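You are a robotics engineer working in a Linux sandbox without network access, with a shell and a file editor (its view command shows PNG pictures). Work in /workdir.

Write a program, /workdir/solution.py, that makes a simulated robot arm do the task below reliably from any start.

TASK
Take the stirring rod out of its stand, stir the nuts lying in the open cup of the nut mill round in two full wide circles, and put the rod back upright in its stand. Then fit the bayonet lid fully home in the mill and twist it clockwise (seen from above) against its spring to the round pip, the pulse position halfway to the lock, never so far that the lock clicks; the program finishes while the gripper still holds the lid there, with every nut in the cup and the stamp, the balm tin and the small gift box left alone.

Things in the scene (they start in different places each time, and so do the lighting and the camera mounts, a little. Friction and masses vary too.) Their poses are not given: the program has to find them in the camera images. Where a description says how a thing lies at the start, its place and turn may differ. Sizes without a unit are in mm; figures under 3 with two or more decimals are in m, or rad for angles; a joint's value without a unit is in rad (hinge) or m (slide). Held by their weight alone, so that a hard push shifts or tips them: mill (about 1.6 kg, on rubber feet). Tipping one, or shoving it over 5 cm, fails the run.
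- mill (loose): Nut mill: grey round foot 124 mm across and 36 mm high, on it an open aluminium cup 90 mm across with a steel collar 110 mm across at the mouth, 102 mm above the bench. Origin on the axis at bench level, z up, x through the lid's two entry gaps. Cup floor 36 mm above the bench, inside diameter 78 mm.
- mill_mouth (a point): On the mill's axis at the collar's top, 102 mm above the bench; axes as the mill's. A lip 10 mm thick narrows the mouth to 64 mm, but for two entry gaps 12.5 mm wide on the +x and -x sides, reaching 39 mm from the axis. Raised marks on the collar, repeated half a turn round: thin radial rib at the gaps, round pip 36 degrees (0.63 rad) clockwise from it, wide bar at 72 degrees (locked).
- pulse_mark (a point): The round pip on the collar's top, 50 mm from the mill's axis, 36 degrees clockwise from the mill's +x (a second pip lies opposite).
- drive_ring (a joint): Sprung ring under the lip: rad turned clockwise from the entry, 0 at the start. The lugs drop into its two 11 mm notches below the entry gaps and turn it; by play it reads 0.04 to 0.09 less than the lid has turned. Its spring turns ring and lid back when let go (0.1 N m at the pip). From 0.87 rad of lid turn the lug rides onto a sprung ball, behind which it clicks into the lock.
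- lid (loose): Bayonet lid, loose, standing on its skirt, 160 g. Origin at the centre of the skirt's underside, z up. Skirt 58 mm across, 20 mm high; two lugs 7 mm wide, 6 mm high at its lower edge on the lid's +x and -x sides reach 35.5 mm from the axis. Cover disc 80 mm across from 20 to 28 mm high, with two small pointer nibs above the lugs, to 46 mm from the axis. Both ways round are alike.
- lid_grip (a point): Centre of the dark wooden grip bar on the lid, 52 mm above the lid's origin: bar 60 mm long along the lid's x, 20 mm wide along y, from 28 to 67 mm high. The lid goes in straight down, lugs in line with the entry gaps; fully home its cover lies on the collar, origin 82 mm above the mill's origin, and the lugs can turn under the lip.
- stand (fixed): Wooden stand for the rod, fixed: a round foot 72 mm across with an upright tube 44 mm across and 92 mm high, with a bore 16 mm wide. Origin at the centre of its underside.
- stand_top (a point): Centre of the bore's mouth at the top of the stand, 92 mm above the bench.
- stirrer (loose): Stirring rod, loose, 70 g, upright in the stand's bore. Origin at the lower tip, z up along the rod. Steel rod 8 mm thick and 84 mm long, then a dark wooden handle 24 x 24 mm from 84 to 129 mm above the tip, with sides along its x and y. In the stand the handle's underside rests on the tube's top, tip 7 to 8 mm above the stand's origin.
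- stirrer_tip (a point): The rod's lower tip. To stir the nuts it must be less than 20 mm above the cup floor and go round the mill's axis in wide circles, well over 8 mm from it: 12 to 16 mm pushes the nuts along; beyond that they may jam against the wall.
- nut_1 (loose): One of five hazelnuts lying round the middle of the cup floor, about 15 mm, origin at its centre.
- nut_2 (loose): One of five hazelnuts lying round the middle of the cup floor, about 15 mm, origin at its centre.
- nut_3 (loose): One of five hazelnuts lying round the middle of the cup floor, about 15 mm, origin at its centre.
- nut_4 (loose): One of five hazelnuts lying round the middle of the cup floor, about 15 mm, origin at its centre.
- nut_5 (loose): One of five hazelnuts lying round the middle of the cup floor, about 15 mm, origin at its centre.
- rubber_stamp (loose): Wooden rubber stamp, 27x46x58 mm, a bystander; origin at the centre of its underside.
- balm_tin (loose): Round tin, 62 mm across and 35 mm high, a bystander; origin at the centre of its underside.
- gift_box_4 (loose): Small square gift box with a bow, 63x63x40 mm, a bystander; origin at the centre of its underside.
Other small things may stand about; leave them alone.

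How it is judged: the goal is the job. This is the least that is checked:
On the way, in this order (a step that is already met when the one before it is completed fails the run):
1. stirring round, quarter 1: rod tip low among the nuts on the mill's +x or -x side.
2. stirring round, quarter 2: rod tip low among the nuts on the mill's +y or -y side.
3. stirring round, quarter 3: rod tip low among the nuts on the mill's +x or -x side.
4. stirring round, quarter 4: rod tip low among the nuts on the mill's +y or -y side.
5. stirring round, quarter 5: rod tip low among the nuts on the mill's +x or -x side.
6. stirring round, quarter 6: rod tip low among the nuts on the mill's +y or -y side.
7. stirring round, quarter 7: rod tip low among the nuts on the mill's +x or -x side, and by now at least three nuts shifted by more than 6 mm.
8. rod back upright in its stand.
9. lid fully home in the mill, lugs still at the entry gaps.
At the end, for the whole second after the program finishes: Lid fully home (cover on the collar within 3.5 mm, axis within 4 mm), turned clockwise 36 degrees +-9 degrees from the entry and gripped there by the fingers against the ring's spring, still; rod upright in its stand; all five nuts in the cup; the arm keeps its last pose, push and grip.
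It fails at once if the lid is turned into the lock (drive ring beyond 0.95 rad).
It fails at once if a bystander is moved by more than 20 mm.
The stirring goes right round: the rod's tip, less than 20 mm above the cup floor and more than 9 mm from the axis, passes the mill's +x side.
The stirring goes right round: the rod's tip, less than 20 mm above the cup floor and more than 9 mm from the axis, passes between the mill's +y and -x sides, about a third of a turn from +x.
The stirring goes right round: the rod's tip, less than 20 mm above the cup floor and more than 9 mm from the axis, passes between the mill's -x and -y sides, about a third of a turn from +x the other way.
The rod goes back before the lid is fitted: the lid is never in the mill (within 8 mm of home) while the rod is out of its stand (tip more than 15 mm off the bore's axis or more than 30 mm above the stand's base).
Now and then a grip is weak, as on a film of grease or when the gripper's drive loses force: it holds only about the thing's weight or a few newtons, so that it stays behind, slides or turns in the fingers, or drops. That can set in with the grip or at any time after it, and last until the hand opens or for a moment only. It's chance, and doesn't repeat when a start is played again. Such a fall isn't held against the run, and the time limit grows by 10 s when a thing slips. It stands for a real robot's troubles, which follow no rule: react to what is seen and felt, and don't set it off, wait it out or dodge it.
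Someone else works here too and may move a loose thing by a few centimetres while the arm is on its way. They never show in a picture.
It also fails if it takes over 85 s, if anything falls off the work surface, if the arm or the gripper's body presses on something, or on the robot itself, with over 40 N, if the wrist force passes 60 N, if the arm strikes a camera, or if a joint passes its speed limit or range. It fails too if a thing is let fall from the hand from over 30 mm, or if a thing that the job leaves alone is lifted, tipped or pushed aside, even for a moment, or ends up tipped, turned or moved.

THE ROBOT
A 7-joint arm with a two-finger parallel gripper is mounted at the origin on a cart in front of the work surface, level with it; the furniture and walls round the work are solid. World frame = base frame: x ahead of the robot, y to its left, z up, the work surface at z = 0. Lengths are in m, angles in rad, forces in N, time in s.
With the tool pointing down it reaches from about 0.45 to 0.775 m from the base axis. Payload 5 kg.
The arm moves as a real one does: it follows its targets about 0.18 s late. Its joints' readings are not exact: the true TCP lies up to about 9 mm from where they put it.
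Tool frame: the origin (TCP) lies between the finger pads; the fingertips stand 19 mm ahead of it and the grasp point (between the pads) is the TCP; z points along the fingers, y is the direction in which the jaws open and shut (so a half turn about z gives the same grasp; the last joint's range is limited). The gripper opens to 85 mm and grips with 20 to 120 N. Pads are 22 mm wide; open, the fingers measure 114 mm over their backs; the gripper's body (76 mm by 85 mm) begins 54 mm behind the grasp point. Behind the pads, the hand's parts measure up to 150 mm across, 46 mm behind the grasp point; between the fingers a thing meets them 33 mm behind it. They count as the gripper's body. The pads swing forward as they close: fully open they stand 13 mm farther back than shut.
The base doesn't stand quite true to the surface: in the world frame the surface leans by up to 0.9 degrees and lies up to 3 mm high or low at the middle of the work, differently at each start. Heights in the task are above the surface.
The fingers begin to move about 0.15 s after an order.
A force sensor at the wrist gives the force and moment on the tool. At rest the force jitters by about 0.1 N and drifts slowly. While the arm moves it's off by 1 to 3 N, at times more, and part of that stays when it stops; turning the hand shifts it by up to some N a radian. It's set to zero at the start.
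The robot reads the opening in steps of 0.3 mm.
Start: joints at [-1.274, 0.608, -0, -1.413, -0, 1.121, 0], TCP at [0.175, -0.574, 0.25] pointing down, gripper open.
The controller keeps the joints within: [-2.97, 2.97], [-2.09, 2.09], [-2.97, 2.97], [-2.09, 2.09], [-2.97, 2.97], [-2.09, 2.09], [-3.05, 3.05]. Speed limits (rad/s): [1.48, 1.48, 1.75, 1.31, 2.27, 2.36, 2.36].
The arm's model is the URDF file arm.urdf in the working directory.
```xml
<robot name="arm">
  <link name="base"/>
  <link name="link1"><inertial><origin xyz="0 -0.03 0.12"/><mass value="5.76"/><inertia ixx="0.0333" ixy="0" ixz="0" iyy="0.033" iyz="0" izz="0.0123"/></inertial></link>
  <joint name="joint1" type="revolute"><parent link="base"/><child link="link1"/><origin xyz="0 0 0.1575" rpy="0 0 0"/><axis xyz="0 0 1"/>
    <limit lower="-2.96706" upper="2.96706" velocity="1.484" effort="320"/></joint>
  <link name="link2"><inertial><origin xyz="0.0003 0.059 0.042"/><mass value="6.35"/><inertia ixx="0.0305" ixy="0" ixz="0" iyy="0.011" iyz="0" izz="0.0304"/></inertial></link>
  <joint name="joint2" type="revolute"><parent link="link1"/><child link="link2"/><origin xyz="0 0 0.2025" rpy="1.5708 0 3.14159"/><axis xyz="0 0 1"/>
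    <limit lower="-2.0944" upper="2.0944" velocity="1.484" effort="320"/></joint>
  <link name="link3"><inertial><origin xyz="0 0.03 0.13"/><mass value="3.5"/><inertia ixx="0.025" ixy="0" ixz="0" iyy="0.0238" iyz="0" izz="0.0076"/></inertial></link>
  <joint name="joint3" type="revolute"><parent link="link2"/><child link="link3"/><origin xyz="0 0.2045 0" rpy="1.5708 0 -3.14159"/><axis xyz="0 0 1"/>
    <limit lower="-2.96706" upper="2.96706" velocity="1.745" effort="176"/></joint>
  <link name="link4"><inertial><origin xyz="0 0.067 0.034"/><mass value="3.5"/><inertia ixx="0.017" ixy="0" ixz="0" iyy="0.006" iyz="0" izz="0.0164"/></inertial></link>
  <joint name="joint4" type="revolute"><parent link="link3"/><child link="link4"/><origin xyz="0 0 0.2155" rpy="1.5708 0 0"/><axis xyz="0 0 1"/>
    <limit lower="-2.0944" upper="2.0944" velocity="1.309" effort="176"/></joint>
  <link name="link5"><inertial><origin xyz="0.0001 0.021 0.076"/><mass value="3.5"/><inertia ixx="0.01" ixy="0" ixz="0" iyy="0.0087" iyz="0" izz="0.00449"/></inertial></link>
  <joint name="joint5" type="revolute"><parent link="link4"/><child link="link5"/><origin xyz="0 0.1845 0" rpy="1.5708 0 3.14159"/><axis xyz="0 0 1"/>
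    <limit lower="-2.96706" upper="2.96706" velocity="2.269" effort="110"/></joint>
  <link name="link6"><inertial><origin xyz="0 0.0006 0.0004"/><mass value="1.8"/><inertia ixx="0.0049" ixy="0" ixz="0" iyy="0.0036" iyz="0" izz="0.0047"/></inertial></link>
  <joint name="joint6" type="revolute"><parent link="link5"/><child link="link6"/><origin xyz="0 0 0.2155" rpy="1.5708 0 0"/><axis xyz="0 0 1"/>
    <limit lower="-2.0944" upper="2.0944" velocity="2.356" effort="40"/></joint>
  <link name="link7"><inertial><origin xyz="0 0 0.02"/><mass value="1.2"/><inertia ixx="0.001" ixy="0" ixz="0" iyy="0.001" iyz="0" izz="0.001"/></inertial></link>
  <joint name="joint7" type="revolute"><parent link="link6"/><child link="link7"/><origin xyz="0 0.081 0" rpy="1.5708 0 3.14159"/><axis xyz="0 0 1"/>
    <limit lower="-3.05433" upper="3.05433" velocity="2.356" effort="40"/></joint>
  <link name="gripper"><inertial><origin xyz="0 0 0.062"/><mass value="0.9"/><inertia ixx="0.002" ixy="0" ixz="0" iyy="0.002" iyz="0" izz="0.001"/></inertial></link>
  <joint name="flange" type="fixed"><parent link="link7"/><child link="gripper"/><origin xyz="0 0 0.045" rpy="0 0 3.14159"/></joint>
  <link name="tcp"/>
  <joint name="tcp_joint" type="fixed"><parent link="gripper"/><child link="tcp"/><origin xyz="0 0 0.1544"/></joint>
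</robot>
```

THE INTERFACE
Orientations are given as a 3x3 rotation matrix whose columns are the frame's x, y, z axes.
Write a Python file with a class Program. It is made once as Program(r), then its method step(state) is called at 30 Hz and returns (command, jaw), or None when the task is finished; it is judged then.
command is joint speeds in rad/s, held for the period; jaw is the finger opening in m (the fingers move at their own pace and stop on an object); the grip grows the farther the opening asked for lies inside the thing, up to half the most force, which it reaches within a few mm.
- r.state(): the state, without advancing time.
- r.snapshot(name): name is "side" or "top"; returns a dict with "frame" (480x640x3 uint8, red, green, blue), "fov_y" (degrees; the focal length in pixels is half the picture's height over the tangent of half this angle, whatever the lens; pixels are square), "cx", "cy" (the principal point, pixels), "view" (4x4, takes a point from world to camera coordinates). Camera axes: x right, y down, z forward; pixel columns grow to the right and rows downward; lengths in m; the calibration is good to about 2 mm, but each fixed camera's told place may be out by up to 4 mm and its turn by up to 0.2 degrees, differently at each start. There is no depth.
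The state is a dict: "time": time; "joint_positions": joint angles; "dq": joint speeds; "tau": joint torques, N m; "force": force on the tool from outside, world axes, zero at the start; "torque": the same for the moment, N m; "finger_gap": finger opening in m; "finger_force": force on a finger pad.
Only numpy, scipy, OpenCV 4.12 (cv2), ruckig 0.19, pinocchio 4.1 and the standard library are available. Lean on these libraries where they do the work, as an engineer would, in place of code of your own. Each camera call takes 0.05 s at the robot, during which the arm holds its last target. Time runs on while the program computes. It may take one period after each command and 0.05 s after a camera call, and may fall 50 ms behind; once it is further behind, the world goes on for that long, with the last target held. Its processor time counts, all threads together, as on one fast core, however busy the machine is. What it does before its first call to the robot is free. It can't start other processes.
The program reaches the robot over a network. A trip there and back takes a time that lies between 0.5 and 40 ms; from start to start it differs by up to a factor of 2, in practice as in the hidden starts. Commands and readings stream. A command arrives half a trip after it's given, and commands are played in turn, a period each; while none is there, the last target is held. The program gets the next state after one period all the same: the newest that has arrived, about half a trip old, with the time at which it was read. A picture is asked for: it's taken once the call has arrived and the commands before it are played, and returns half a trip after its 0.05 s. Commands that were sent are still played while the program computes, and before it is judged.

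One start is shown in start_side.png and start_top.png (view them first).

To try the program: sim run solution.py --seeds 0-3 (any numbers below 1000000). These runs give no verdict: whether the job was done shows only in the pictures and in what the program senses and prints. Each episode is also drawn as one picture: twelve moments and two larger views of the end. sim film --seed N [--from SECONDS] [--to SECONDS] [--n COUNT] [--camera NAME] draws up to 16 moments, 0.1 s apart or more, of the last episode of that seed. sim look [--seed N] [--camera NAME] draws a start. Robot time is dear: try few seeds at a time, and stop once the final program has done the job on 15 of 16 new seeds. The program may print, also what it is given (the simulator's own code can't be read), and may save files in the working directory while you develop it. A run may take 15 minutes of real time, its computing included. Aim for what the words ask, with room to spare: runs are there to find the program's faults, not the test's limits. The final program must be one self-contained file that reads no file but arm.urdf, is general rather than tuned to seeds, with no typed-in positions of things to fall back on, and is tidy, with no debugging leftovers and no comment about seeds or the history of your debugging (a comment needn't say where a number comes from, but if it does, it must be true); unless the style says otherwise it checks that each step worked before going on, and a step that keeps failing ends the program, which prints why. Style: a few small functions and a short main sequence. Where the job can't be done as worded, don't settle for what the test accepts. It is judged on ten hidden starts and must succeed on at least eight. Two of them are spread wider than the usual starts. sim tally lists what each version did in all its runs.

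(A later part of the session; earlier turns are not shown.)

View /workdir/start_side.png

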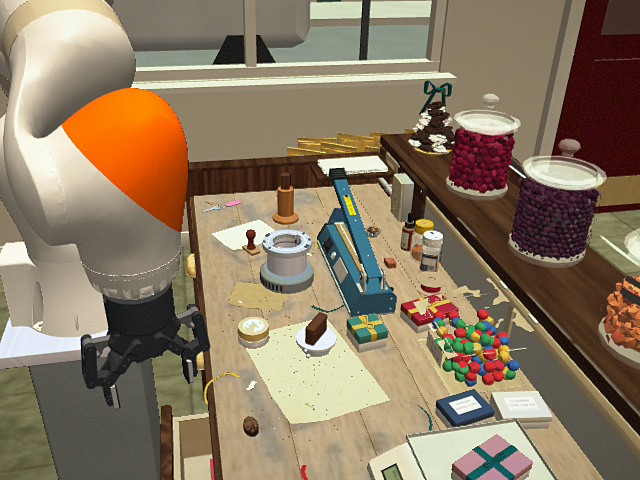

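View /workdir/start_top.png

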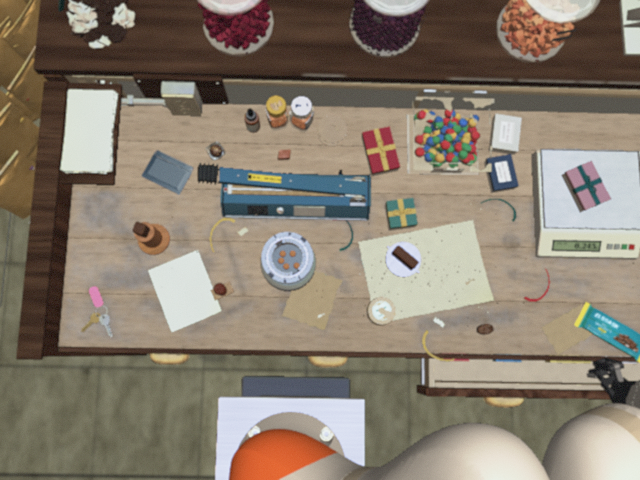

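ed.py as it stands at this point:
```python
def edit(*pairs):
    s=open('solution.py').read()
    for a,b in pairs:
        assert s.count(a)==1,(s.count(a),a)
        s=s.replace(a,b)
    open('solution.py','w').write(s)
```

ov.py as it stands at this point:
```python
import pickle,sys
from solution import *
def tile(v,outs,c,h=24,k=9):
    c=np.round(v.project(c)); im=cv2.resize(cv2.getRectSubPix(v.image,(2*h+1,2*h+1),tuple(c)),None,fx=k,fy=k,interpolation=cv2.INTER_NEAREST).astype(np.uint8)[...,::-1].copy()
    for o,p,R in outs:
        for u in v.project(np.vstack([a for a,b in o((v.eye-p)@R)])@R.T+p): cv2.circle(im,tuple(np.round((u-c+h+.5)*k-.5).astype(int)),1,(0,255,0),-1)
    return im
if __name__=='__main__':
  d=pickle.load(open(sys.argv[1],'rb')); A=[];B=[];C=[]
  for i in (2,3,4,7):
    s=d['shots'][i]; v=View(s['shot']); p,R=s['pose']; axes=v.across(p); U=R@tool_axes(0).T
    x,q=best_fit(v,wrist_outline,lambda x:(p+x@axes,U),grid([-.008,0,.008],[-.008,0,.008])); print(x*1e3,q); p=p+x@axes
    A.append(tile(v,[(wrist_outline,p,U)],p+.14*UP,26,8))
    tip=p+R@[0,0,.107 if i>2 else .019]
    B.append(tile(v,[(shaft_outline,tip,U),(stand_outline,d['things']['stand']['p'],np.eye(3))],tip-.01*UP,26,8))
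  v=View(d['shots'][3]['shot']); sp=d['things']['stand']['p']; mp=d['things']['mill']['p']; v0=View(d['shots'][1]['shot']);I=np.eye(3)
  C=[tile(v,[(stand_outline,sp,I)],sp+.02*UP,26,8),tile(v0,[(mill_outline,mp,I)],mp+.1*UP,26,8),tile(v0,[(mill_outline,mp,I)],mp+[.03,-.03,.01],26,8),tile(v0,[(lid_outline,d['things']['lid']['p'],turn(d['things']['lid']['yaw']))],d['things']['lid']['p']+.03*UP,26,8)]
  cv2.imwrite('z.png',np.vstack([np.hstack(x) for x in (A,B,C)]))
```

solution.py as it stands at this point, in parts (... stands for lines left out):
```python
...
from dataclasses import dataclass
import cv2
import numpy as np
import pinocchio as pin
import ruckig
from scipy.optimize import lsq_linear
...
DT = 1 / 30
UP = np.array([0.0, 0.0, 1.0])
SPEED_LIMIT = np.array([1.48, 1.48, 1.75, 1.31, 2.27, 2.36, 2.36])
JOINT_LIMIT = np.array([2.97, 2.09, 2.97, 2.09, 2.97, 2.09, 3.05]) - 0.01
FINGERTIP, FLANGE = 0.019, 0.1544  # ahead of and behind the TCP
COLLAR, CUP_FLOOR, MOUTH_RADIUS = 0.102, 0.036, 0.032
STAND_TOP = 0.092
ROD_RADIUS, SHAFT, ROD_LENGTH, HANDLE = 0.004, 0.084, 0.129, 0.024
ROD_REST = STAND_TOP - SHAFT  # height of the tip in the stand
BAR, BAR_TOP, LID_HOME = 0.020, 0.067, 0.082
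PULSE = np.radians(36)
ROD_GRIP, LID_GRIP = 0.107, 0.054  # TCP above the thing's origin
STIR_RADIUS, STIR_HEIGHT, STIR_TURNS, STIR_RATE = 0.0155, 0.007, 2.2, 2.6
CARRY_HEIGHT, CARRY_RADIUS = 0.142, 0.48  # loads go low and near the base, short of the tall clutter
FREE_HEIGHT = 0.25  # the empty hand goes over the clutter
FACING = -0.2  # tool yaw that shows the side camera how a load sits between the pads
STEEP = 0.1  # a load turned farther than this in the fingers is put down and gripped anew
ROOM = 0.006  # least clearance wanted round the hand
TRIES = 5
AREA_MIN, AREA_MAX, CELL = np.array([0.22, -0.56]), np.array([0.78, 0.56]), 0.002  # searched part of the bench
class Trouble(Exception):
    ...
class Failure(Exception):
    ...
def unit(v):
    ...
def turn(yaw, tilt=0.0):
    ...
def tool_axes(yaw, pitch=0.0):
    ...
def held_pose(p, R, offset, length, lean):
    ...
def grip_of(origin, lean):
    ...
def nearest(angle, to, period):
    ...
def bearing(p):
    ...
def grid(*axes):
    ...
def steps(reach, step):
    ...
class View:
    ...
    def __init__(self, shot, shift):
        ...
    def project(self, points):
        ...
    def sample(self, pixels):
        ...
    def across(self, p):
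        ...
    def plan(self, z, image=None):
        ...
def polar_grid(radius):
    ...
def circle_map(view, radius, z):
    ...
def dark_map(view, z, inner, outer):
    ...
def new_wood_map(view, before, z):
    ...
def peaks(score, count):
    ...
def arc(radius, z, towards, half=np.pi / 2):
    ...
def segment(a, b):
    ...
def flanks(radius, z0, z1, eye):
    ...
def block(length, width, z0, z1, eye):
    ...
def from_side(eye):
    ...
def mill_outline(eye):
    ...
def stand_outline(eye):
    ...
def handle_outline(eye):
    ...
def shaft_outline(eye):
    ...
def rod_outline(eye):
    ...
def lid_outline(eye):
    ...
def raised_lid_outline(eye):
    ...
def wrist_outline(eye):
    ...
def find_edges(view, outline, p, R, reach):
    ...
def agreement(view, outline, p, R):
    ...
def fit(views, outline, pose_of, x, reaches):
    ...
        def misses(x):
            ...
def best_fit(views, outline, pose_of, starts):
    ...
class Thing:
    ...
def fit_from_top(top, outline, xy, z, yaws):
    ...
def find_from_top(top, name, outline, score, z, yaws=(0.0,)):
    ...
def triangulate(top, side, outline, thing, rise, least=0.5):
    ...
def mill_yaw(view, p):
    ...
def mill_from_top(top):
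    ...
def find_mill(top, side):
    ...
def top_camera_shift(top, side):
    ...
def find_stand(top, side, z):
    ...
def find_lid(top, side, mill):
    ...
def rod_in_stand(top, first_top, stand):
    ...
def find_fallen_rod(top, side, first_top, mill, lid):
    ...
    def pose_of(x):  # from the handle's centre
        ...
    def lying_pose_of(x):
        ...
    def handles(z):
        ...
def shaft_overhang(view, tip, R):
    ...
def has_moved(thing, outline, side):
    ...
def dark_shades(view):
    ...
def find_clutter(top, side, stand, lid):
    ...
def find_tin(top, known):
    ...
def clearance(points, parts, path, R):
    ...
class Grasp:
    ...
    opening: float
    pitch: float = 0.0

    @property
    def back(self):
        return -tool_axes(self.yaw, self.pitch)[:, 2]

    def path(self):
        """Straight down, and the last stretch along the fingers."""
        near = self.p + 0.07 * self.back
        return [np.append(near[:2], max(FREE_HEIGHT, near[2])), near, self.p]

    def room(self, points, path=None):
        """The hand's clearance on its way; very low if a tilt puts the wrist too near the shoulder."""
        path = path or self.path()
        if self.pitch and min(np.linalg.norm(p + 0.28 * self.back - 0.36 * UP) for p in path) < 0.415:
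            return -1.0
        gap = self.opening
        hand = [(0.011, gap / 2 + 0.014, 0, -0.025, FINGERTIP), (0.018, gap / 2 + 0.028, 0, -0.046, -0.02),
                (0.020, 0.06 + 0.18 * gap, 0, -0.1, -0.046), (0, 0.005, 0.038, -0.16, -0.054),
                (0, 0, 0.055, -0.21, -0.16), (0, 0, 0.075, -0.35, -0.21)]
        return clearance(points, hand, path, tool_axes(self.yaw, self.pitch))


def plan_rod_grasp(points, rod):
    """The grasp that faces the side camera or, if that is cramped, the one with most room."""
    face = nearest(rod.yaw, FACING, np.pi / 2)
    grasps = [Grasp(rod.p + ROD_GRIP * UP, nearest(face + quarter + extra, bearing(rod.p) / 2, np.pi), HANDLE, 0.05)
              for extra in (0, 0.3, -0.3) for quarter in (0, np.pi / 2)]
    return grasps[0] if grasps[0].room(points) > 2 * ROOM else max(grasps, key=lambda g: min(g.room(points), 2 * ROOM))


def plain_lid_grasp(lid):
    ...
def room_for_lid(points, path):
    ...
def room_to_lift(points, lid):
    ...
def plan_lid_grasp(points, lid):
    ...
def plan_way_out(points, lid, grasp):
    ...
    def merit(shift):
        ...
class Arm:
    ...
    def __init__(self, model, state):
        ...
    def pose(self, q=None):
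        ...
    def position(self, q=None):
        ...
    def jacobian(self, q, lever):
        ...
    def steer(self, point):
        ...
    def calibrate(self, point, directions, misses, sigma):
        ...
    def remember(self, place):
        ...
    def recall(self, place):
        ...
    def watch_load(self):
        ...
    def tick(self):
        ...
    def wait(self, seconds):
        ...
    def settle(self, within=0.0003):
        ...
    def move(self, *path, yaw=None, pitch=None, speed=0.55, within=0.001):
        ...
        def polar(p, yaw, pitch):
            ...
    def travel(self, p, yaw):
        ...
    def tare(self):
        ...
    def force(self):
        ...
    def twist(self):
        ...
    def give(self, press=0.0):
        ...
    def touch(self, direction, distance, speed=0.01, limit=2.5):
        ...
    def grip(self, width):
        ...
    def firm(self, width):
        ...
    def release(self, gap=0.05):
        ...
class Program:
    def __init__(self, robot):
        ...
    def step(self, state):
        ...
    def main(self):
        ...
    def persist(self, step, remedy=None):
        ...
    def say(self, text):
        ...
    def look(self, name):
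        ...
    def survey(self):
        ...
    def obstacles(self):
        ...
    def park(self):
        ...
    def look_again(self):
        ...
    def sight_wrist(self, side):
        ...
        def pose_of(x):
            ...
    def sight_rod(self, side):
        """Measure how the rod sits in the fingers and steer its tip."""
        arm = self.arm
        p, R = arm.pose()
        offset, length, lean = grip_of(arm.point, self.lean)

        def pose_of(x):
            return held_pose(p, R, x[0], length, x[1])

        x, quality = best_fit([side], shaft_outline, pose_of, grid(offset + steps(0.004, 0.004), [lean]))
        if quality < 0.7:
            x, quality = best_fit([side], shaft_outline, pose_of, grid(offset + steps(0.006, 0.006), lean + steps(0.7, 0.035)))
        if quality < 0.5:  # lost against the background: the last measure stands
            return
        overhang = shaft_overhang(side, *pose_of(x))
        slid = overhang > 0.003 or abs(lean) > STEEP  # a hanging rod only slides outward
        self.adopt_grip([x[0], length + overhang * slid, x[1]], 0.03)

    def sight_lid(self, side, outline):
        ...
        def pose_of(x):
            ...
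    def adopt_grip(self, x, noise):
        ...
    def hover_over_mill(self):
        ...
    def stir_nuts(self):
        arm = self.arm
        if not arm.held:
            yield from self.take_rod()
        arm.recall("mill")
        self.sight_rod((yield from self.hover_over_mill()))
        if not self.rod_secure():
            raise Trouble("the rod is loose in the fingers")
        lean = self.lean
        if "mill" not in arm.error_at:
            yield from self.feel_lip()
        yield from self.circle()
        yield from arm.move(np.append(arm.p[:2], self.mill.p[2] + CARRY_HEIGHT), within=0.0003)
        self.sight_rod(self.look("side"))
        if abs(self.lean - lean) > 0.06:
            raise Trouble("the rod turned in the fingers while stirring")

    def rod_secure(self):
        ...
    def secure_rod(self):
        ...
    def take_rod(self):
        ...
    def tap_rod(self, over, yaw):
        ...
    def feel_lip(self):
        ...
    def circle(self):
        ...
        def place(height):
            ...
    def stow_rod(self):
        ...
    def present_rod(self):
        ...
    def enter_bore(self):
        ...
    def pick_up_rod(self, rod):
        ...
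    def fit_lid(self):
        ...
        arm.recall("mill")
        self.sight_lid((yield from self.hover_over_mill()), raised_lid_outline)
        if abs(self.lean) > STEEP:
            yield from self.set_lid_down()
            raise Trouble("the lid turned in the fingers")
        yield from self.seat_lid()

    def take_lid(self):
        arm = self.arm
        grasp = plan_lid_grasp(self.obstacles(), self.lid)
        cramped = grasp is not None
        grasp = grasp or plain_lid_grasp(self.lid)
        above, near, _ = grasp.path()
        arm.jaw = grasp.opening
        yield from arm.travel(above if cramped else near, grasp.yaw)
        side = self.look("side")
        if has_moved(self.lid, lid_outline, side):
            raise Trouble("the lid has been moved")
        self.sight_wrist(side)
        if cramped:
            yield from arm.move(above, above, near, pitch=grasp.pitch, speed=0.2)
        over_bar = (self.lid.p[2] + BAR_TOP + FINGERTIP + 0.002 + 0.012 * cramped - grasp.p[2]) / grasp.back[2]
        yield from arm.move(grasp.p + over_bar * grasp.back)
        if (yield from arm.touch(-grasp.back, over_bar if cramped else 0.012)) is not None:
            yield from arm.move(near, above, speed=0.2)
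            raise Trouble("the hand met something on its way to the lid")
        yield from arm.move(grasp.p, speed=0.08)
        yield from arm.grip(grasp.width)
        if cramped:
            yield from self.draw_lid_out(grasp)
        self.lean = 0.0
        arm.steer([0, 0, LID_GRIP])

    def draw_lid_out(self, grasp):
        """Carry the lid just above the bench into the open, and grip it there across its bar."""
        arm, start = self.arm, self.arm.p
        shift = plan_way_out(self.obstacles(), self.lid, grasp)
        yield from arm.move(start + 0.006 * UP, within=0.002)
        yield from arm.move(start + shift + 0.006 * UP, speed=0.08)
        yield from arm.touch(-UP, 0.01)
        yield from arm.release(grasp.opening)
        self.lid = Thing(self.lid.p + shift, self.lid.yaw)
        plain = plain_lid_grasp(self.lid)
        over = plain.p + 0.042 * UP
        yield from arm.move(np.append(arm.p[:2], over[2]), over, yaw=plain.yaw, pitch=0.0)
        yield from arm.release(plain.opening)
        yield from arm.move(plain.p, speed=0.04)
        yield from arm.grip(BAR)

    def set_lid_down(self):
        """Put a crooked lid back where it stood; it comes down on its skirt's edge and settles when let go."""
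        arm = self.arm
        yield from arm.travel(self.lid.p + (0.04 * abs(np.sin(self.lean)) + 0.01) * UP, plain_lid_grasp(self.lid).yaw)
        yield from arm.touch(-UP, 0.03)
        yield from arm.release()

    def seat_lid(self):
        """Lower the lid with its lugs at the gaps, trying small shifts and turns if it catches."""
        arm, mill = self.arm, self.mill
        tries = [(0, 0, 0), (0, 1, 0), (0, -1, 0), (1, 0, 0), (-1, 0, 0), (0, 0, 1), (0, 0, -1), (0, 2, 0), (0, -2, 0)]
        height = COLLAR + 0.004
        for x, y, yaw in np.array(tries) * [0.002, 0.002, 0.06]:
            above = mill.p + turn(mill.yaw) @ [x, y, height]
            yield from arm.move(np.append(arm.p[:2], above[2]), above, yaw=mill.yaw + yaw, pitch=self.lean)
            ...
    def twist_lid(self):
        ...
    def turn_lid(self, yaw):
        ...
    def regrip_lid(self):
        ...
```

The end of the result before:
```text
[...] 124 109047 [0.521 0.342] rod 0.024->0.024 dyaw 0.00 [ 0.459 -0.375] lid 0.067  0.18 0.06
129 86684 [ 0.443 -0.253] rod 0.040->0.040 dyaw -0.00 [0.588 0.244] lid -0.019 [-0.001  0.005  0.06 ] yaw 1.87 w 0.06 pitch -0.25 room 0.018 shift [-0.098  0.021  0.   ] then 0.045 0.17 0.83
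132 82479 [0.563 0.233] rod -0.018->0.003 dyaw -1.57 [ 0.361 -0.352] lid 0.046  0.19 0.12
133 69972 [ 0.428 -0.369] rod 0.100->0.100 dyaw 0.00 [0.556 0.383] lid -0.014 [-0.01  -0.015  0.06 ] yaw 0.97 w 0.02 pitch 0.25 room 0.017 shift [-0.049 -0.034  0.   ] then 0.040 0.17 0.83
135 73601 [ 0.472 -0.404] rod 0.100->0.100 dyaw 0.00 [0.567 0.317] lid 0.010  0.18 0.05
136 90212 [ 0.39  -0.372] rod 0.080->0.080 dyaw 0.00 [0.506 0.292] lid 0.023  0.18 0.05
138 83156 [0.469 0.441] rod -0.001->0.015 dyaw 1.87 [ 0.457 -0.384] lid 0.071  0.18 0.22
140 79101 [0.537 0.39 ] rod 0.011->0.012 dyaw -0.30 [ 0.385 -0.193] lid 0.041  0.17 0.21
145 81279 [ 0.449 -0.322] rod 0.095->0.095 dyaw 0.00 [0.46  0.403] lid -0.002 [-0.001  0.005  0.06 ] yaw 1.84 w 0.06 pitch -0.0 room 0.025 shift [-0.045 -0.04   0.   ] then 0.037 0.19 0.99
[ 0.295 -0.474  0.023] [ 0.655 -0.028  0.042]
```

```bash
cd /workdir && cat solution.py hook.py > dev.py; for s in 119 138 145 110; do sim run dev.py --seeds $s; done 2>&1 | cut -c1-200
```

```text
seed 119: ran (76.77 s, 2.02 s of it while the program computed)
  peaks (forces smoothed over 0.04 s; joint_speed as a share of its limit): {'wrist_N': 28.66, 'joint_speed': 0.74}; upsets: ['lid was moved 27 mm at 42.3 s']
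  printed:
       [0.0] lid [-0.2  2.7] q0.89
       [2.7] W [-1.7  3.9] q0.83
       [4.5] hit 6.3 | MISS -5.7
       [7.2] FORCE 18 gap 23.8
      7.8 s  stir_nuts: the load has left the fingers
       [9.8] lid [-0.2  2.7] q0.88
       [18.2] W [-0.2  1.8] q0.94 | shaft [ -0.2 -10.6] q0.84 | over 0.5
       [20.8] hit 11.5
       [22.4] hit 3.5 | MISS -2.8
       [31.1] shaft [ 0.8 12.9] q0.92 | over -0.5
       [33.7] W [0.1 0.9] q0.74 | shaft [1.9 9.2] q0.91 | over 0.5
       [35.9] free
       [38.1] hit 6.5
       [41.7] W [0.8 1.2] q0.93
       [45.6] hit 14.6
     47.1 s  fit_lid: the hand met something on its way to the lid
       [50.1] lid [-0.3  2.2] q0.91
       [52.3] W [-0.1  0.5] q0.94
       [58.7] free
       [62.8] hit 6.7
       [70.0] W [-0.8  0.8] q0.93 | raised_lid [  3.7  55.5 -16.8] q0.77
       [73.6] hit 24.0
       [73.6] lid [  3.4  55.4 -43.2] q0.78
     75.4 s  done: holding the lid at the pulse mark
    file runs/r-297.pk
       end F [0.4253 1.7357 4.9552] Mz 0.13871924826960982 rel [ 1.0537  0.8491 82.6962] mill [0.4514 0.0828 0.0014] 0.3259889969702523 stand [ 0.3887 -0.4132 -0.0039] lid [0.5029 0.3261 0.0035]
seed 119 drawn, picture: /workdir/pics/film_97_119.png
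1 run
seed 138: ran (46.53 s, 2.62 s of it while the program computed)
  peaks (forces smoothed over 0.04 s; joint_speed as a share of its limit): {'wrist_N': 15.67, 'joint_speed': 0.74}
  printed:
       [0.0] lid [-0.1  4.1] q0.84
       [4.3] W [-11.2  -3.4] q0.93
       [7.1] hit 15.6 | MISS 3.6
     11.2 s  stir_nuts: the fingers have no firm hold
       [13.6] lid [-0.1  4.1] q0.84
     19.8 s  stir_nuts: the fingers have no firm hold
       [22.2] lid [-0.1  4. ] q0.84
     28.2 s  stir_nuts: the fingers have no firm hold
       [30.6] lid [-0.1  4. ] q0.84
     36.7 s  stir_nuts: the fingers have no firm hold
       [39.2] lid [-0.1  4.1] q0.84
     45.1 s  stir_nuts: the fingers have no firm hold
     45.1 s  stopping: stir_nuts: the fingers have no firm hold (tried 5 times)
    file runs/r-457.pk
       end F [0.176  0.2905 0.4367] Mz -0.017374184599591412 rel [ 39.1164 419.8449 113.3713] mill [ 0.4299  0.0213 -0.0009] -0.08083843834958593 stand [ 0.469   0.4411 -0.0029] lid [ 0.4567 -0.3836  
seed 138 drawn, picture: /workdir/pics/film_98_138.png
1 run
seed 145: ran (72.0 s, 1.37 s of it while the program computed)
  peaks (forces smoothed over 0.04 s; joint_speed as a share of its limit): {'wrist_N': 40.95, 'joint_speed': 0.74}
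  printed:
       [0.0] lid [-1.8 -1.7] q0.89
       [2.6] W [-5.   1.5] q0.83
       [4.5] hit 6.8 | MISS -5.2
       [7.5] FORCE 33 gap 23.8
     10.6 s  stir_nuts: the rod is loose in the fingers
       [10.6] W [-2.7  0.8] q0.81 | shaft [ 0.5 -3. ] q0.86 | over 2.0
       [13.1] W [0.5 1.1] q0.75 | shaft [ -0.3 -14. ] q0.90 | over 2.5
       [15.3] free
       [17.5] hit 6.6
       [24.1] W [-2.8  0.8] q0.82 | shaft [-1.4  0.2] q0.87 | over 1.5
       [26.9] hit 13.5
       [28.5] hit 3.3 | MISS -4.8
       [36.8] shaft [ -2.2 -20.5] q0.85 | over 1.5
       [39.1] W [0.4 1.2] q0.67 | shaft [-1.3 -4.8] q0.90 | over 2.0
       [41.3] free
       [43.5] hit 6.3
       [47.3] W [-3.7 -0.8] q0.90
       [53.6] free
       [56.6] FORCE 27 gap 59.5
       [56.7] FORCE 62 gap 58.6
       [57.2] hit 0.6
       [65.2] W [-0.2  0. ] q0.85 | raised_lid [-1.2 56.8 -0.9] q0.79
       [68.8] hit 23.2
       [68.8] lid [ -1.2  56.8 -19.3] q0.78
     70.6 s  done: holding the lid at the pulse mark
    file runs/r-549.pk
       end F [-0.4592  0.8299  5.1465] Mz 0.16072223918033487 rel [ 0.8199 -0.3382 83.0782] mill [ 0.431   0.0404 -0.0025] -0.34913343223774174 stand [ 0.4494 -0.3217 -0.001 ] lid [ 0.4145  0.3632 -0.
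seed 145 drawn, picture: /workdir/pics/film_99_145.png
1 run
seed 110: ran (50.75 s, 0.62 s of it while the program computed)
  peaks (forces smoothed over 0.04 s; joint_speed as a share of its limit): {'wrist_N': 23.01, 'joint_speed': 0.74}
  printed:
       [0.0] lid [-0.3 -0.7] q0.88
       [4.1] W [-5.  -5.2] q0.96
       [6.3] hit 11.3 | MISS -0.7
       [9.4] FORCE 32 gap 23.8
       [9.6] FORCE 62 gap 23.2
       [12.8] W [1.1 2.3] q0.94 | shaft [-5.7 -7.5] q0.95 | over 3.0
       [15.4] hit 11.3
       [17.0] hit 3.2 | MISS -2.7
       [25.2] shaft [ -6.  -11.2] q0.90 | over 0.0
       [27.4] W [ 1.2 -0.1] q0.90 | shaft [-2.3 22.4] q0.83 | over -1.0
       [29.3] hit 4.9
       [31.0] free
       [33.2] hit 7.0
       [37.3] W [2.6 5.5] q0.85
       [39.6] free
       [44.0] W [-0.5  1.1] q0.83 | raised_lid [ 1.8 56.8 -0.6] q0.80
       [47.5] hit 23.3
       [47.6] lid [ 1.7 56.6 -7. ] q0.78
     49.4 s  done: holding the lid at the pulse mark
    file runs/r-496.pk
       end F [-0.3864  2.7312  5.4252] Mz 0.11741431757956526 rel [ 0.173   1.019  83.1177] mill [ 0.4473 -0.0146 -0.0021] 0.39743538691785996 stand [ 0.3854  0.3571 -0.0036] lid [ 0.3255 -0.3374 -0.0
seed 110 drawn, picture: /workdir/pics/film_100_110.png
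1 run
```

```bash
cd /workdir && cat lg.py; python lg.py runs/r-457.pk 8.5 11.3 3; sim look --seed 110 --camera top; sim film --seed 138 --from 7 --to 12 --n 8 --camera side
```

View /workdir/pics/film_98_138.png

```text
import pickle,sys,numpy as np
np.set_printoptions(precision=2,suppress=True,linewidth=200)
d=pickle.load(open(sys.argv[1],'rb')); a,b,n=float(sys.argv[2]),float(sys.argv[3]),int(sys.argv[4])
for st,p,t,y,j in d['log'][::n]:
    if a<=st['time']<=b: print(f"{st['time']:.2f}",(t*1e3).round(1),((p-t)*1e3).round(1),f'{np.degrees(y):.1f}',st['force'].round(1),st['torque'],f"j{j*1e3:.1f} g{st['finger_gap']*1e3:.1f} f{st['finger_force']:.0f}")
8.50 [469.  441.1 121.7] [ 0.  -0.  -9.5] 89.3 [-1.2  0.9 -0.3] [ 0.03 -0.02  0.04] j50.0 g50.0 f0
8.60 [469.  441.1 115.8] [ 0.1  0.  -3.7] 89.3 [-0.1 -0.3 -1.8] [ 0.02 -0.    0.01] j50.0 g50.0 f0
8.70 [469.  441.1 113.4] [ 0.1  0.  -1.2] 89.3 [-0.3 -0.4  0. ] [0.04 0.   0.01] j50.0 g50.0 f0
8.80 [469.  441.1 112.5] [ 0.1  0.  -0.4] 89.3 [-0.5 -0.3  0.1] [ 0.04 -0.    0.  ] j50.0 g50.0 f0
8.90 [468.9 441.1 112.3] [ 0.1 -0.  -0.1] 89.3 [-0.2 -0.4  0.4] [ 0.04 -0.02  0.  ] j44.7 g50.0 f0
9.00 [469.  441.1 112.2] [ 0.1 -0.  -0. ] 89.3 [-0.3 -0.4  0.3] [ 0.05 -0.01  0.01] j36.7 g50.0 f0
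9.10 [469.  441.2 112.2] [ 0.  -0.1 -0. ] 89.3 [-0.1 -0.5  0.1] [ 0.06 -0.02  0.01] j30.3 g43.3 f0
9.20 [469.  441.1 112.1] [ 0.  -0.   0.1] 89.3 [-0.3 -0.5  0.3] [ 0.06 -0.03  0.02] j27.3 g35.4 f0
9.30 [469.1 441.1 112.2] [-0. -0. -0.] 89.3 [-0.9 -0.8  5.8] [-0.06  0.12  0.  ] j24.3 g29.9 f19
9.40 [469.1 441.2 112.4] [-0.1 -0.1 -0.2] 89.3 [-1.4 -1.4  7.2] [-0.18  0.21 -0.  ] j21.3 g28.7 f59
9.50 [469.1 441.2 112.4] [-0.  -0.1 -0.1] 89.3 [-1.1 -1.2  6.4] [-0.15  0.19 -0.02] j13.3 g28.7 f59
9.60 [469.  441.2 112.4] [ 0.  -0.1 -0.1] 89.3 [-1.  -1.1  5.4] [-0.12  0.15 -0.01] j10.7 g28.7 f59
9.70 [469.1 441.2 112.5] [-0.1 -0.1 -0.1] 89.3 [-0.9 -1.   4.4] [-0.1   0.11 -0.01] j10.7 g28.7 f59
9.80 [469.  441.2 112.4] [ 0.  -0.1 -0.1] 89.3 [-0.7 -0.8  3.4] [-0.05  0.05 -0.01] j10.7 g28.7 f59
9.90 [469.1 441.2 112.5] [-0.  -0.1 -0. ] 89.3 [-0.6 -0.6  2.7] [-0.    0.01 -0.01] j10.7 g28.7 f59
10.00 [469.  441.1 112.4] [ 0. -0. -0.] 89.3 [-0.5 -0.5  2.3] [ 0.02 -0.    0.01] j10.7 g28.7 f59
10.10 [469.  441.2 112.5] [-0.  -0.1 -0. ] 89.3 [-0.2 -0.5  1.9] [ 0.04 -0.05 -0.  ] j10.7 g28.7 f59
10.20 [469.1 441.2 112.5] [-0.1 -0.1 -0.1] 89.3 [-0.2 -0.3  1.4] [ 0.04 -0.05  0.01] j10.7 g28.7 f59
10.30 [469.  441.1 112.4] [-0. -0.  0.] 89.3 [-0.1 -0.2  1.2] [ 0.05 -0.07  0.01] j10.7 g28.7 f59
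10.40 [469.  441.1 112.5] [-0. -0. -0.] 89.3 [-0.  -0.5  1.3] [ 0.06 -0.04  0.02] j10.7 g28.7 f59
10.50 [469.  441.1 112.5] [-0. -0. -0.] 89.3 [-0.  -0.2  1.3] [ 0.06 -0.07  0.01] j10.7 g28.7 f59
10.60 [469.  441.2 112.5] [ 0.  -0.1 -0. ] 89.3 [-0.2 -0.5  1.3] [ 0.07 -0.07  0.01] j10.7 g28.7 f59
10.70 [469.1 441.1 112.5] [-0. -0. -0.] 89.3 [-0.2 -0.2  1.2] [ 0.07 -0.07 -0.  ] j10.7 g28.7 f59
10.80 [469.  441.1 112.5] [-0. -0. -0.] 89.3 [-0.  -0.3  1.1] [ 0.06 -0.07  0.02] j10.7 g28.7 f59
10.90 [469.  441.1 112.5] [-0. -0. -0.] 89.3 [-0.  -0.2  1.2] [ 0.07 -0.08  0.  ] j50.0 g28.7 f59
11.00 [469.  441.1 112.5] [-0. -0. -0.] 89.3 [ 0.  -0.3  1.1] [ 0.09 -0.07  0.  ] j50.0 g28.7 f59
11.10 [469.  441.1 112.4] [0. 0. 0.] 89.3 [-0.3 -0.2  0.4] [ 0.05 -0.01 -0.  ] j50.0 g34.5 f0
11.20 [469.  441.1 112.4] [ 0. -0.  0.] 89.3 [-0.4 -0.5  0.3] [ 0.06 -0.02  0.01] j50.0 g48.8 f0
11.30 [469.  441.2 112.5] [ 0. -0. -0.] 89.3 [-0.2 -0.5  0.3] [ 0.04 -0.02 -0.  ] j50.0 g50.0 f0
picture: /workdir/pics/look_5.png
picture: /workdir/pics/part_2_138.png
```

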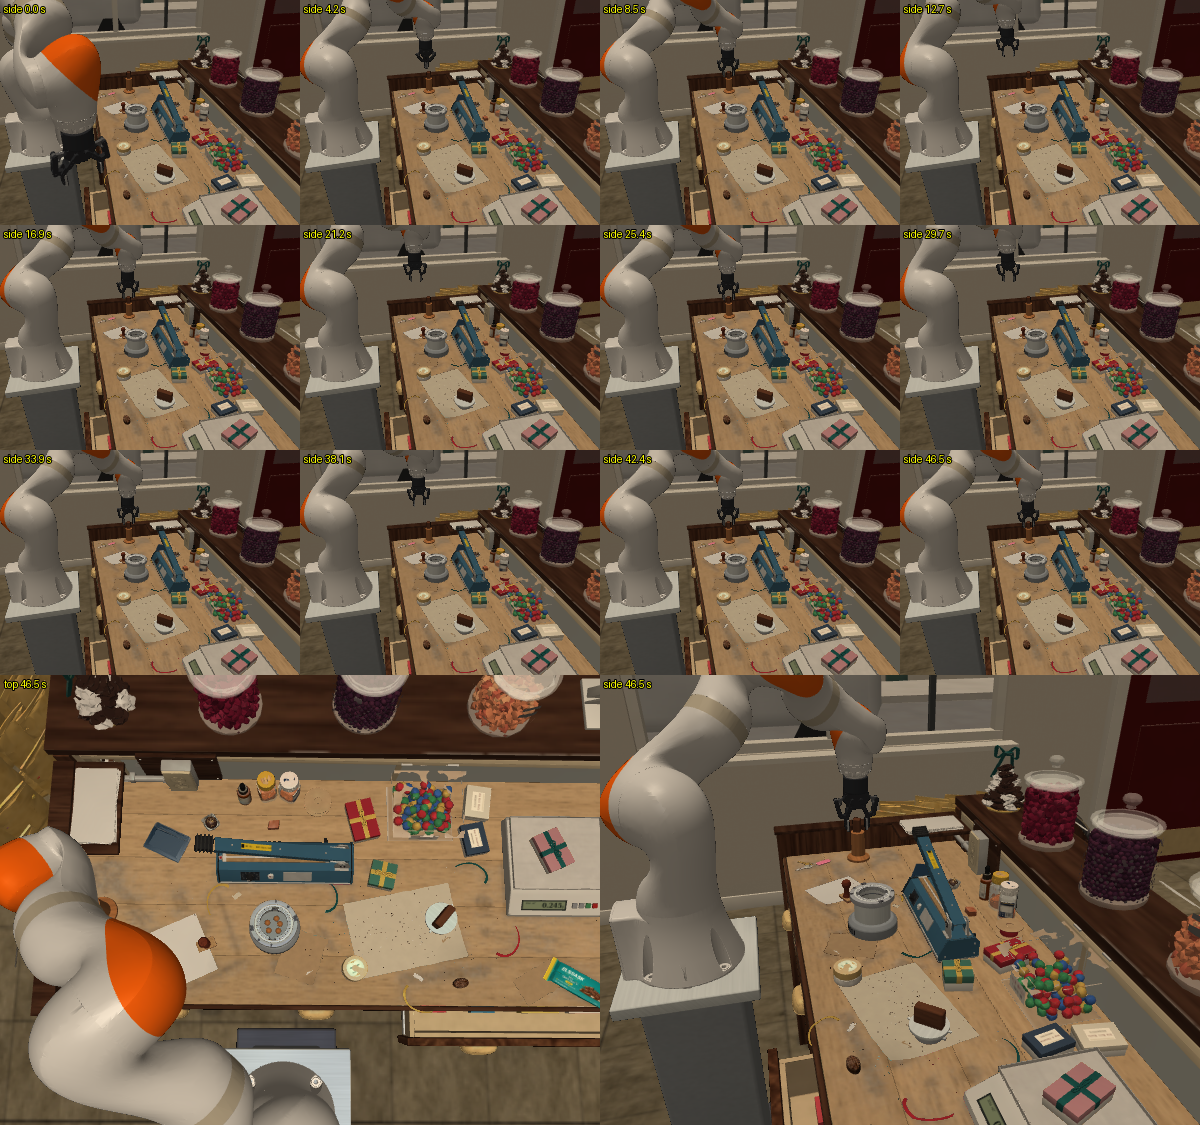

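```bash
cd /workdir && python - <<'E'
from ed import edit
s=open('solution.py').read()
a=s.index("    def take_lid(self):"); b=s.index("    def set_lid_down(self):")
new='''    def take_lid(self):
        arm = self.arm
        cramped = plan_lid_grasp(self.obstacles(), self.lid)
        if cramped:
            yield from self.draw_lid_out(cramped)
        grasp = plain_lid_grasp(self.lid)
        arm.jaw = grasp.opening
        if not cramped:
            yield from arm.travel(grasp.near, grasp.yaw)
            self.sight_wrist(self.check_lid())
        yield from self.grip_lid(grasp, 0.012)
        self.lean = 0.0
        arm.steer([0, 0, LID_GRIP])

    def check_lid(self):
        """A side picture that shows the lid still in its place."""
        side = self.look("side")
        if has_moved(self.lid, lid_outline, side):
            raise Trouble("the lid has been moved")
        return side

    def grip_lid(self, grasp, wary):
        """Go down along the fingers, feeling the way for `wary` from just above the bar, and close."""
        arm = self.arm
        over_bar = (self.lid.p[2] + BAR_TOP + FINGERTIP + 0.002 + 0.025 * abs(grasp.pitch) - grasp.p[2]) / grasp.back[2]
        yield from arm.move(grasp.p + over_bar * grasp.back)
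        if (yield from arm.touch(-grasp.back, min(wary, over_bar))) is not None:
            yield from arm.move(grasp.near, speed=0.2, within=0.02)
            raise Trouble("the hand met something on its way to the lid")
        yield from arm.move(grasp.p, speed=0.08)
        yield from arm.grip(grasp.width)

    def draw_lid_out(self, grasp):
        """Carry the lid just above the bench into the open and leave the hand over it."""
        arm = self.arm
        arm.jaw = grasp.opening
        yield from arm.travel(grasp.above, grasp.yaw)
        self.sight_wrist(self.look("side"))
        yield from arm.move(grasp.above, grasp.above, grasp.near, pitch=grasp.pitch, speed=0.2)
        self.check_lid()
        yield from self.grip_lid(grasp, 0.05)
        start, shift = arm.p, plan_way_out(self.obstacles(), self.lid, grasp)
        yield from arm.move(start + 0.006 * UP, within=0.002)
        yield from arm.move(start + shift + 0.006 * UP, speed=0.08)
        yield from arm.touch(-UP, 0.01)
        yield from arm.release(grasp.opening)
        self.lid = Thing(self.lid.p + shift, self.lid.yaw)
        plain = plain_lid_grasp(self.lid)
        over = plain.p + 0.042 * UP
        yield from arm.move(np.append(arm.p[:2], over[2]), over, yaw=plain.yaw, pitch=0.0, within=0.005)

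'''
open('solution.py','w').write(s[:a]+new+s[b:])
edit(('''    def path(self):
        """Straight down, and the last stretch along the fingers."""
        near = self.p + 0.07 * self.back
        return [np.append(near[:2], max(FREE_HEIGHT, near[2])), near, self.p]
''','''    @property
    def near(self):
        return self.p + 0.07 * self.back

    @property
    def above(self):
        return np.append(self.near[:2], max(FREE_HEIGHT, self.near[2]))
'''),("path = path or self.path()","path = path or [self.above, self.near, self.p]"),
('''    """The grasp that faces the side camera or, if that is cramped, the one with most room."""
    face = nearest(rod.yaw, FACING, np.pi / 2)
    grasps = [Grasp(rod.p + ROD_GRIP * UP, nearest(face + quarter + extra, bearing(rod.p) / 2, np.pi), HANDLE, 0.05)
              for extra in (0, 0.3, -0.3) for quarter in (0, np.pi / 2)]
    return grasps[0] if grasps[0].room(points) > 2 * ROOM else max(grasps, key=lambda g: min(g.room(points), 2 * ROOM))
''','''    """The grasp that faces the side camera or, if that is cramped, the one with most room."""
    face = nearest(rod.yaw, FACING, np.pi / 2)
    grasps = [Grasp(rod.p + ROD_GRIP * UP, nearest(yaw, bearing(rod.p) / 2, np.pi), HANDLE, 0.05) for yaw in (face, face + np.pi / 2)]
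    return max(grasps, key=lambda g: min(g.room(points), 1.5 * ROOM))
'''))
E
python t14.py | cut -c1-66 | awk '{print}' | grep -E "^(106|110|132|138|140|15) "
```

View /workdir/pics/look_5.png

```text
15 95989 [0.553 0.319] rod 0.018->0.018 dyaw 0.00 [ 0.576 -0.363] 
106 102673 [0.457 0.407] rod 0.010->0.010 dyaw 0.00 [ 0.356 -0.242
110 77190 [0.553 0.296] rod 0.001->0.030 dyaw 1.57 [ 0.571 -0.24 ]
132 82479 [0.563 0.233] rod -0.018->0.003 dyaw -1.57 [ 0.361 -0.35
138 83156 [0.469 0.441] rod -0.001->0.005 dyaw 1.57 [ 0.457 -0.384
140 79101 [0.537 0.39 ] rod 0.011->0.011 dyaw 0.00 [ 0.385 -0.193]
```

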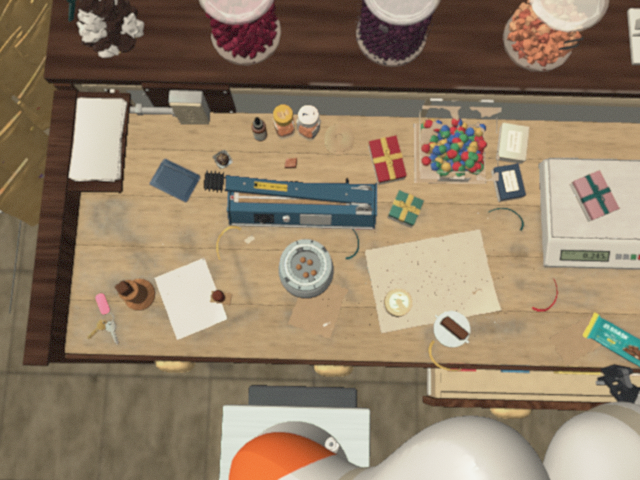

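```bash
cd /workdir && cat solution.py hook.py > dev.py; for s in 138 111 109; do sim run dev.py --seeds $s; done 2>&1 | cut -c1-200
```

```text
seed 138: ran (53.45 s, 0.92 s of it while the program computed)
  peaks (forces smoothed over 0.04 s; joint_speed as a share of its limit): {'wrist_N': 28.77, 'joint_speed': 0.74}
  printed:
       [0.0] lid [-0.1  4.1] q0.84
       [4.2] W [-11.2  -3.3] q0.91
       [6.9] hit 15.3 | MISS 3.3
       [13.7] W [0.8 0.5] q0.86 | shaft [ 3.7 11.2] q0.97 | over -1.0
       [15.8] hit 7.6
       [17.5] hit 3.6 | MISS 1.1
       [25.7] shaft [3.1 5.4] q0.98 | over -1.0
       [28.4] W [ 0.3 -1.6] q0.96 | shaft [ 9.4 75.6] q0.69 | shaft [ 9.5 77.5] q0.69 | over -1.5
       [32.3] free
       [35.6] hit 7.8
       [39.5] W [1.4 5.5] q0.91
       [41.8] free
       [46.7] W [-0.2  1. ] q0.88 | raised_lid [-1.3 55.6 -5.3] q0.79
       [50.3] hit 23.7 | lid [-1.2 55.5 14.9] q0.82
     52.0 s  done: holding the lid at the pulse mark
    file runs/r-457.pk
       end F [1.8057 2.5448 0.3314] Mz 0.10919111994129393 rel [-0.7599  0.7659 83.049 ] mill [ 0.4299  0.0213 -0.001 ] -0.08119565708288423 stand [ 0.469   0.4411 -0.0029] lid [ 0.4567 -0.3836  0.003
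seed 138 drawn, picture: /workdir/pics/film_101_138.png
1 run
seed 111: ran (61.72 s, 1.9 s of it while the program computed)
  peaks (forces smoothed over 0.04 s; joint_speed as a share of its limit): {'wrist_N': 23.5, 'joint_speed': 0.74}
  printed:
       [0.0] lid [1.9 3.7] q0.81
       [3.8] W [-3.2  2.4] q0.88
       [6.7] hit 16.0 | MISS 4.0
       [12.7] W [ 0.7 -0.7] q0.88 | shaft [3.6 5.1] q0.98 | over 0.5
       [14.9] hit 8.5
       [16.6] hit 3.5 | MISS 0.2
       [24.8] shaft [  1.6 -18.1] q0.89 | over 0.5
       [26.9] W [ 0.  -1.5] q0.96 | shaft [ 6.3 38.1] q0.78 | over -2.5
       [30.5] free
       [32.9] hit 7.7
       [36.1] W [1.9 1.2] q0.86
       [41.3] free
       [45.2] hit 5.7
       [49.4] free
       [54.3] W [-0.9  0.6] q0.89 | raised_lid [-1.5 55.7 -3.6] q0.63 | raised_lid [-1.5 55.7 -3.7] q0.64
       [58.6] hit 24.0 | lid [ -1.9  55.4 -29.7] q0.73
     60.3 s  done: holding the lid at the pulse mark
    file runs/r-69.pk
       end F [1.3554 1.4937 0.5882] Mz 0.08332883229791864 rel [ 1.3136 -0.0285 82.9913] mill [0.4525 0.1038 0.0071] -0.303774315210557 stand [0.5532 0.2962 0.0081] lid [ 0.5336 -0.2871  0.0107]
seed 111 drawn, picture: /workdir/pics/film_102_111.png
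1 run
seed 109: ran (60.19 s, 1.28 s of it while the program computed)
  peaks (forces smoothed over 0.04 s; joint_speed as a share of its limit): {'wrist_N': 17.17, 'joint_speed': 0.74}
  printed:
       [0.0] lid [ 0.8 -4.4] q0.88
       [2.7] W [-2.3  2.3] q0.87
       [5.4] hit 15.2 | MISS 3.2
       [12.0] W [-2.1 -3.8] q0.89 | shaft [-0.9 -5.6] q0.96 | over 1.0
       [14.5] hit 10.9
       [16.2] hit 3.6 | MISS -2.1
       [24.3] shaft [ 0.5 11.5] q0.87 | over 1.5
       [26.8] W [ 0.4 -2. ] q0.84 | shaft [0.6 7.6] q0.91 | over -1.5
       [29.0] free
       [31.4] hit 7.9
       [34.9] W [-3.1 -5. ] q0.96
       [40.8] free
       [44.8] hit 6.0
       [48.3] free
       [53.5] W [-1.1 -0.3] q0.84 | raised_lid [ 4.8 56.3 15.3] q0.81
       [57.0] hit 22.6
       [57.0] lid [ 4.2 55.6 25.1] q0.81
     58.8 s  done: holding the lid at the pulse mark
    file runs/r-430.pk
       end F [1.9202 2.5465 2.6524] Mz 0.11058208733441317 rel [-0.8179  0.5824 84.2084] mill [0.4254 0.0172 0.0065] 0.01917086389982825 stand [ 0.4334 -0.4149  0.0146] lid [0.4958 0.329  0.0023]
seed 109 drawn, picture: /workdir/pics/film_103_109.png
1 run
```

```bash
cd /workdir && cat > t19.py <<'E'
from ov import *; import pickle,sys
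T=[]
for f,t in (('runs/r-457.pk',28.3),('runs/r-69.pk',26.8),('runs/r-643.pk',26.5),('runs/r-496.pk',27.3)):
    d=pickle.load(open(f,'rb')); s=min(d['shots'],key=lambda s:abs(s['state']['time']-t)); v=View(s['shot'],0.); p,R=s['pose']
    u=v.project(p-0.05*UP).astype(int); im=cv2.resize(s['shot']['frame'][max(0,u[1]-60):u[1]+60,u[0]-30:u[0]+30,::-1],(360,720),interpolation=cv2.INTER_CUBIC); T.append(im)
    for lean in (0,.04,.08):
        x,q=best_fit([v],shaft_outline,lambda x:held_pose(p,R,x[0],.107,lean),grid(steps(.012,.004))); print(f,lean,x,q)
cv2.imwrite('z.png',np.hstack(T))
E
python t19.py
```

View /workdir/z.png

```text
runs/r-457.pk 0 [0.00420438] 0.6540030735745114
runs/r-457.pk 0.04 [0.00688062] 0.6483061361496335
runs/r-457.pk 0.08 [0.00978613] 0.6709576397421214
runs/r-69.pk 0 [0.00355936] 0.7145470436493114
runs/r-69.pk 0.04 [0.00624835] 0.7727568381698892
runs/r-69.pk 0.08 [0.00874682] 0.6763981169982464
runs/r-643.pk 0 [-0.00284837] 0.7954383623770557
runs/r-643.pk 0.04 [-0.00016164] 0.7708818218647704
runs/r-643.pk 0.08 [0.00253072] 0.6784466472614035
runs/r-496.pk 0 [-0.00332146] 0.8212461947438687
runs/r-496.pk 0.04 [8.43661336e-05] 0.8026260478378804
runs/r-496.pk 0.08 [0.00291242] 0.8128244664927041
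```

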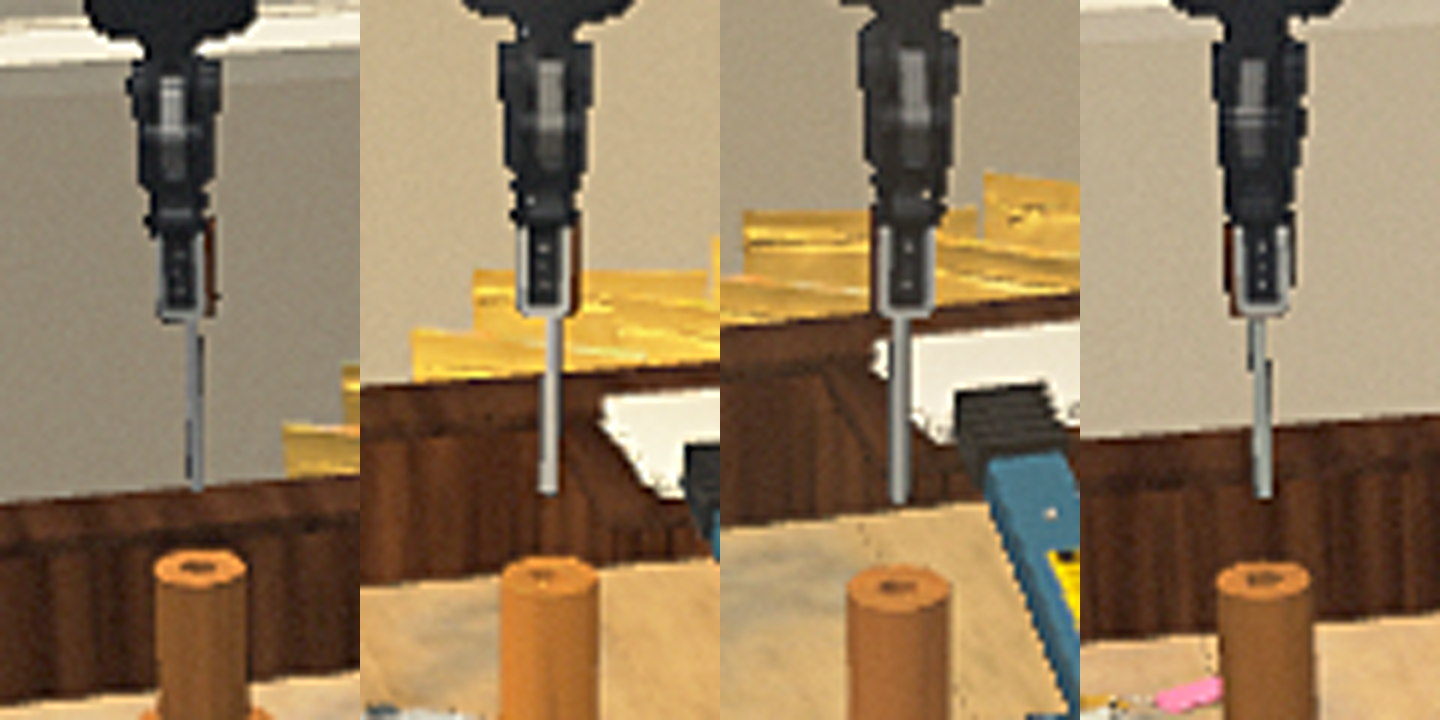

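```bash
cd /workdir && python - <<'E'
from ed import edit
edit(('''        x, quality = best_fit([side], shaft_outline, pose_of, grid(offset + steps(0.004, 0.004), [lean]))
        if quality < 0.7:
            x, quality = best_fit([side], shaft_outline, pose_of, grid(offset + steps(0.006, 0.006), lean + steps(0.7, 0.035)))
        if quality < 0.5:  # lost against the background: the last measure stands
''','''        (shifted,), quality = best_fit([side], shaft_outline, lambda x: pose_of([*x, lean]), grid(offset + steps(0.004, 0.004)))
        leans = lean + steps(0.7 if quality < 0.7 else 0.07, 0.035)
        x, better = best_fit([side], shaft_outline, pose_of, grid(offset + steps(0.006, 0.006), leans))
        if better < quality + 0.12:  # the thin shaft shows its lean poorly, so a new one must fit clearly better
            x = [shifted, lean]
        if max(quality, better) < 0.5:  # lost against the background: the last measure stands
'''),
('''        lean = self.lean
        if "mill"''','''        tip = arm.point
        if "mill"'''),
("        if abs(self.lean - lean) > 0.06:","        if abs(arm.point[0] - tip[0]) > 0.005:"))
E
cat solution.py hook.py > dev.py; for m in A E; do (cat solution.py hook.py; echo "MODE='$m'"; cat drop.py) > dev$m.py; done; sim run devA.py --seeds 20 | cut -c1-200; sim run devE.py --seeds 21 | cut -c1-200
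```

```text
seed 20: stopped at 32.01 s: the force at the wrist passed 60 N (32.01 s, 1.4 s of it while the program computed)
  peaks (forces smoothed over 0.04 s; joint_speed as a share of its limit): {'wrist_N': 62.46, 'joint_speed': 0.72}
  printed:
       [0.0] lid [-0.5 -4.9] q0.75
       [2.9] W [-1.4 -0.9] q0.87
       [5.2] hit 12.0 | MISS -0.0
    DROP 9.1417
       [9.3] FORCE 0 gap 24.7
      9.8 s  stir_nuts: the load has left the fingers
       [11.8] lid [-0.5 -4.9] q0.75 | rod [ 491.6 -228.5 2375.2] q0.74
       [15.4] W [-1.3  0.3] q0.87
       [19.7] free
       [24.5] W [ 0.4 -0.5] q0.80 | shaft [-9.1] q0.61 | shaft [  -17.1 -1595.7] q0.80 | over -31.5
       [31.2] free
seed 20 drawn, picture: /workdir/pics/film_104_20.png
1 run
seed 21: ran (51.5 s, 1.1 s of it while the program computed)
  peaks (forces smoothed over 0.04 s; joint_speed as a share of its limit): {'wrist_N': 23.75, 'joint_speed': 0.74}
  printed:
       [0.0] lid [-0.1 -2.4] q0.88
       [2.8] W [-2.8 -0.5] q0.83
       [4.2] hit 4.1 | MISS -7.9
       [10.6] W [-2.   2.1] q0.88 | shaft [1.1] q0.81 | shaft [ 3.9 42.7] q0.91 | over -6.5
       [13.2] hit 11.5
       [14.8] hit 3.4 | MISS -2.9
       [23.5] shaft [1.] q0.81 | shaft [1.1 1.6] q0.81 | over -6.5
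       [26.0] W [0.3 1.9] q0.69 | shaft [1.] q0.82 | shaft [ 2.6 23.5] q0.89 | over 2.0
       [28.1] free
       [30.3] hit 5.9
       [34.2] W [-2.8  0.6] q0.88
       [36.5] free
       [41.3] W [-0.1  0.7] q0.80 | raised_lid [ 0.5 54.9  3.6] q0.74
    DROP 41.725
       [41.9] FORCE 0 gap 20.7
       [42.4] FORCE 59 gap 18.3
     42.5 s  twist_lid: the lid is slipping
       [42.5] hit 0.0 | lid [ -1.1  53.4 -86.3] q0.42 | lid [ 0.7 78.2 21.6] q0.74
     46.7 s  twist_lid: the fingers have no firm hold
     50.1 s  done: holding the lid at the pulse mark
    file runs/r-510.pk
       end F [1.6781 1.0852 5.5115] Mz 0.16428476452422466 rel [ 0.733   0.2482 82.3564] mill [ 0.4492  0.0176 -0.0042] -0.22218592688249927 stand [ 0.4019 -0.4131 -0.001 ] lid [ 0.4801  0.3104 -0.006
seed 21 drawn, picture: /workdir/pics/film_105_21.png
1 run
```

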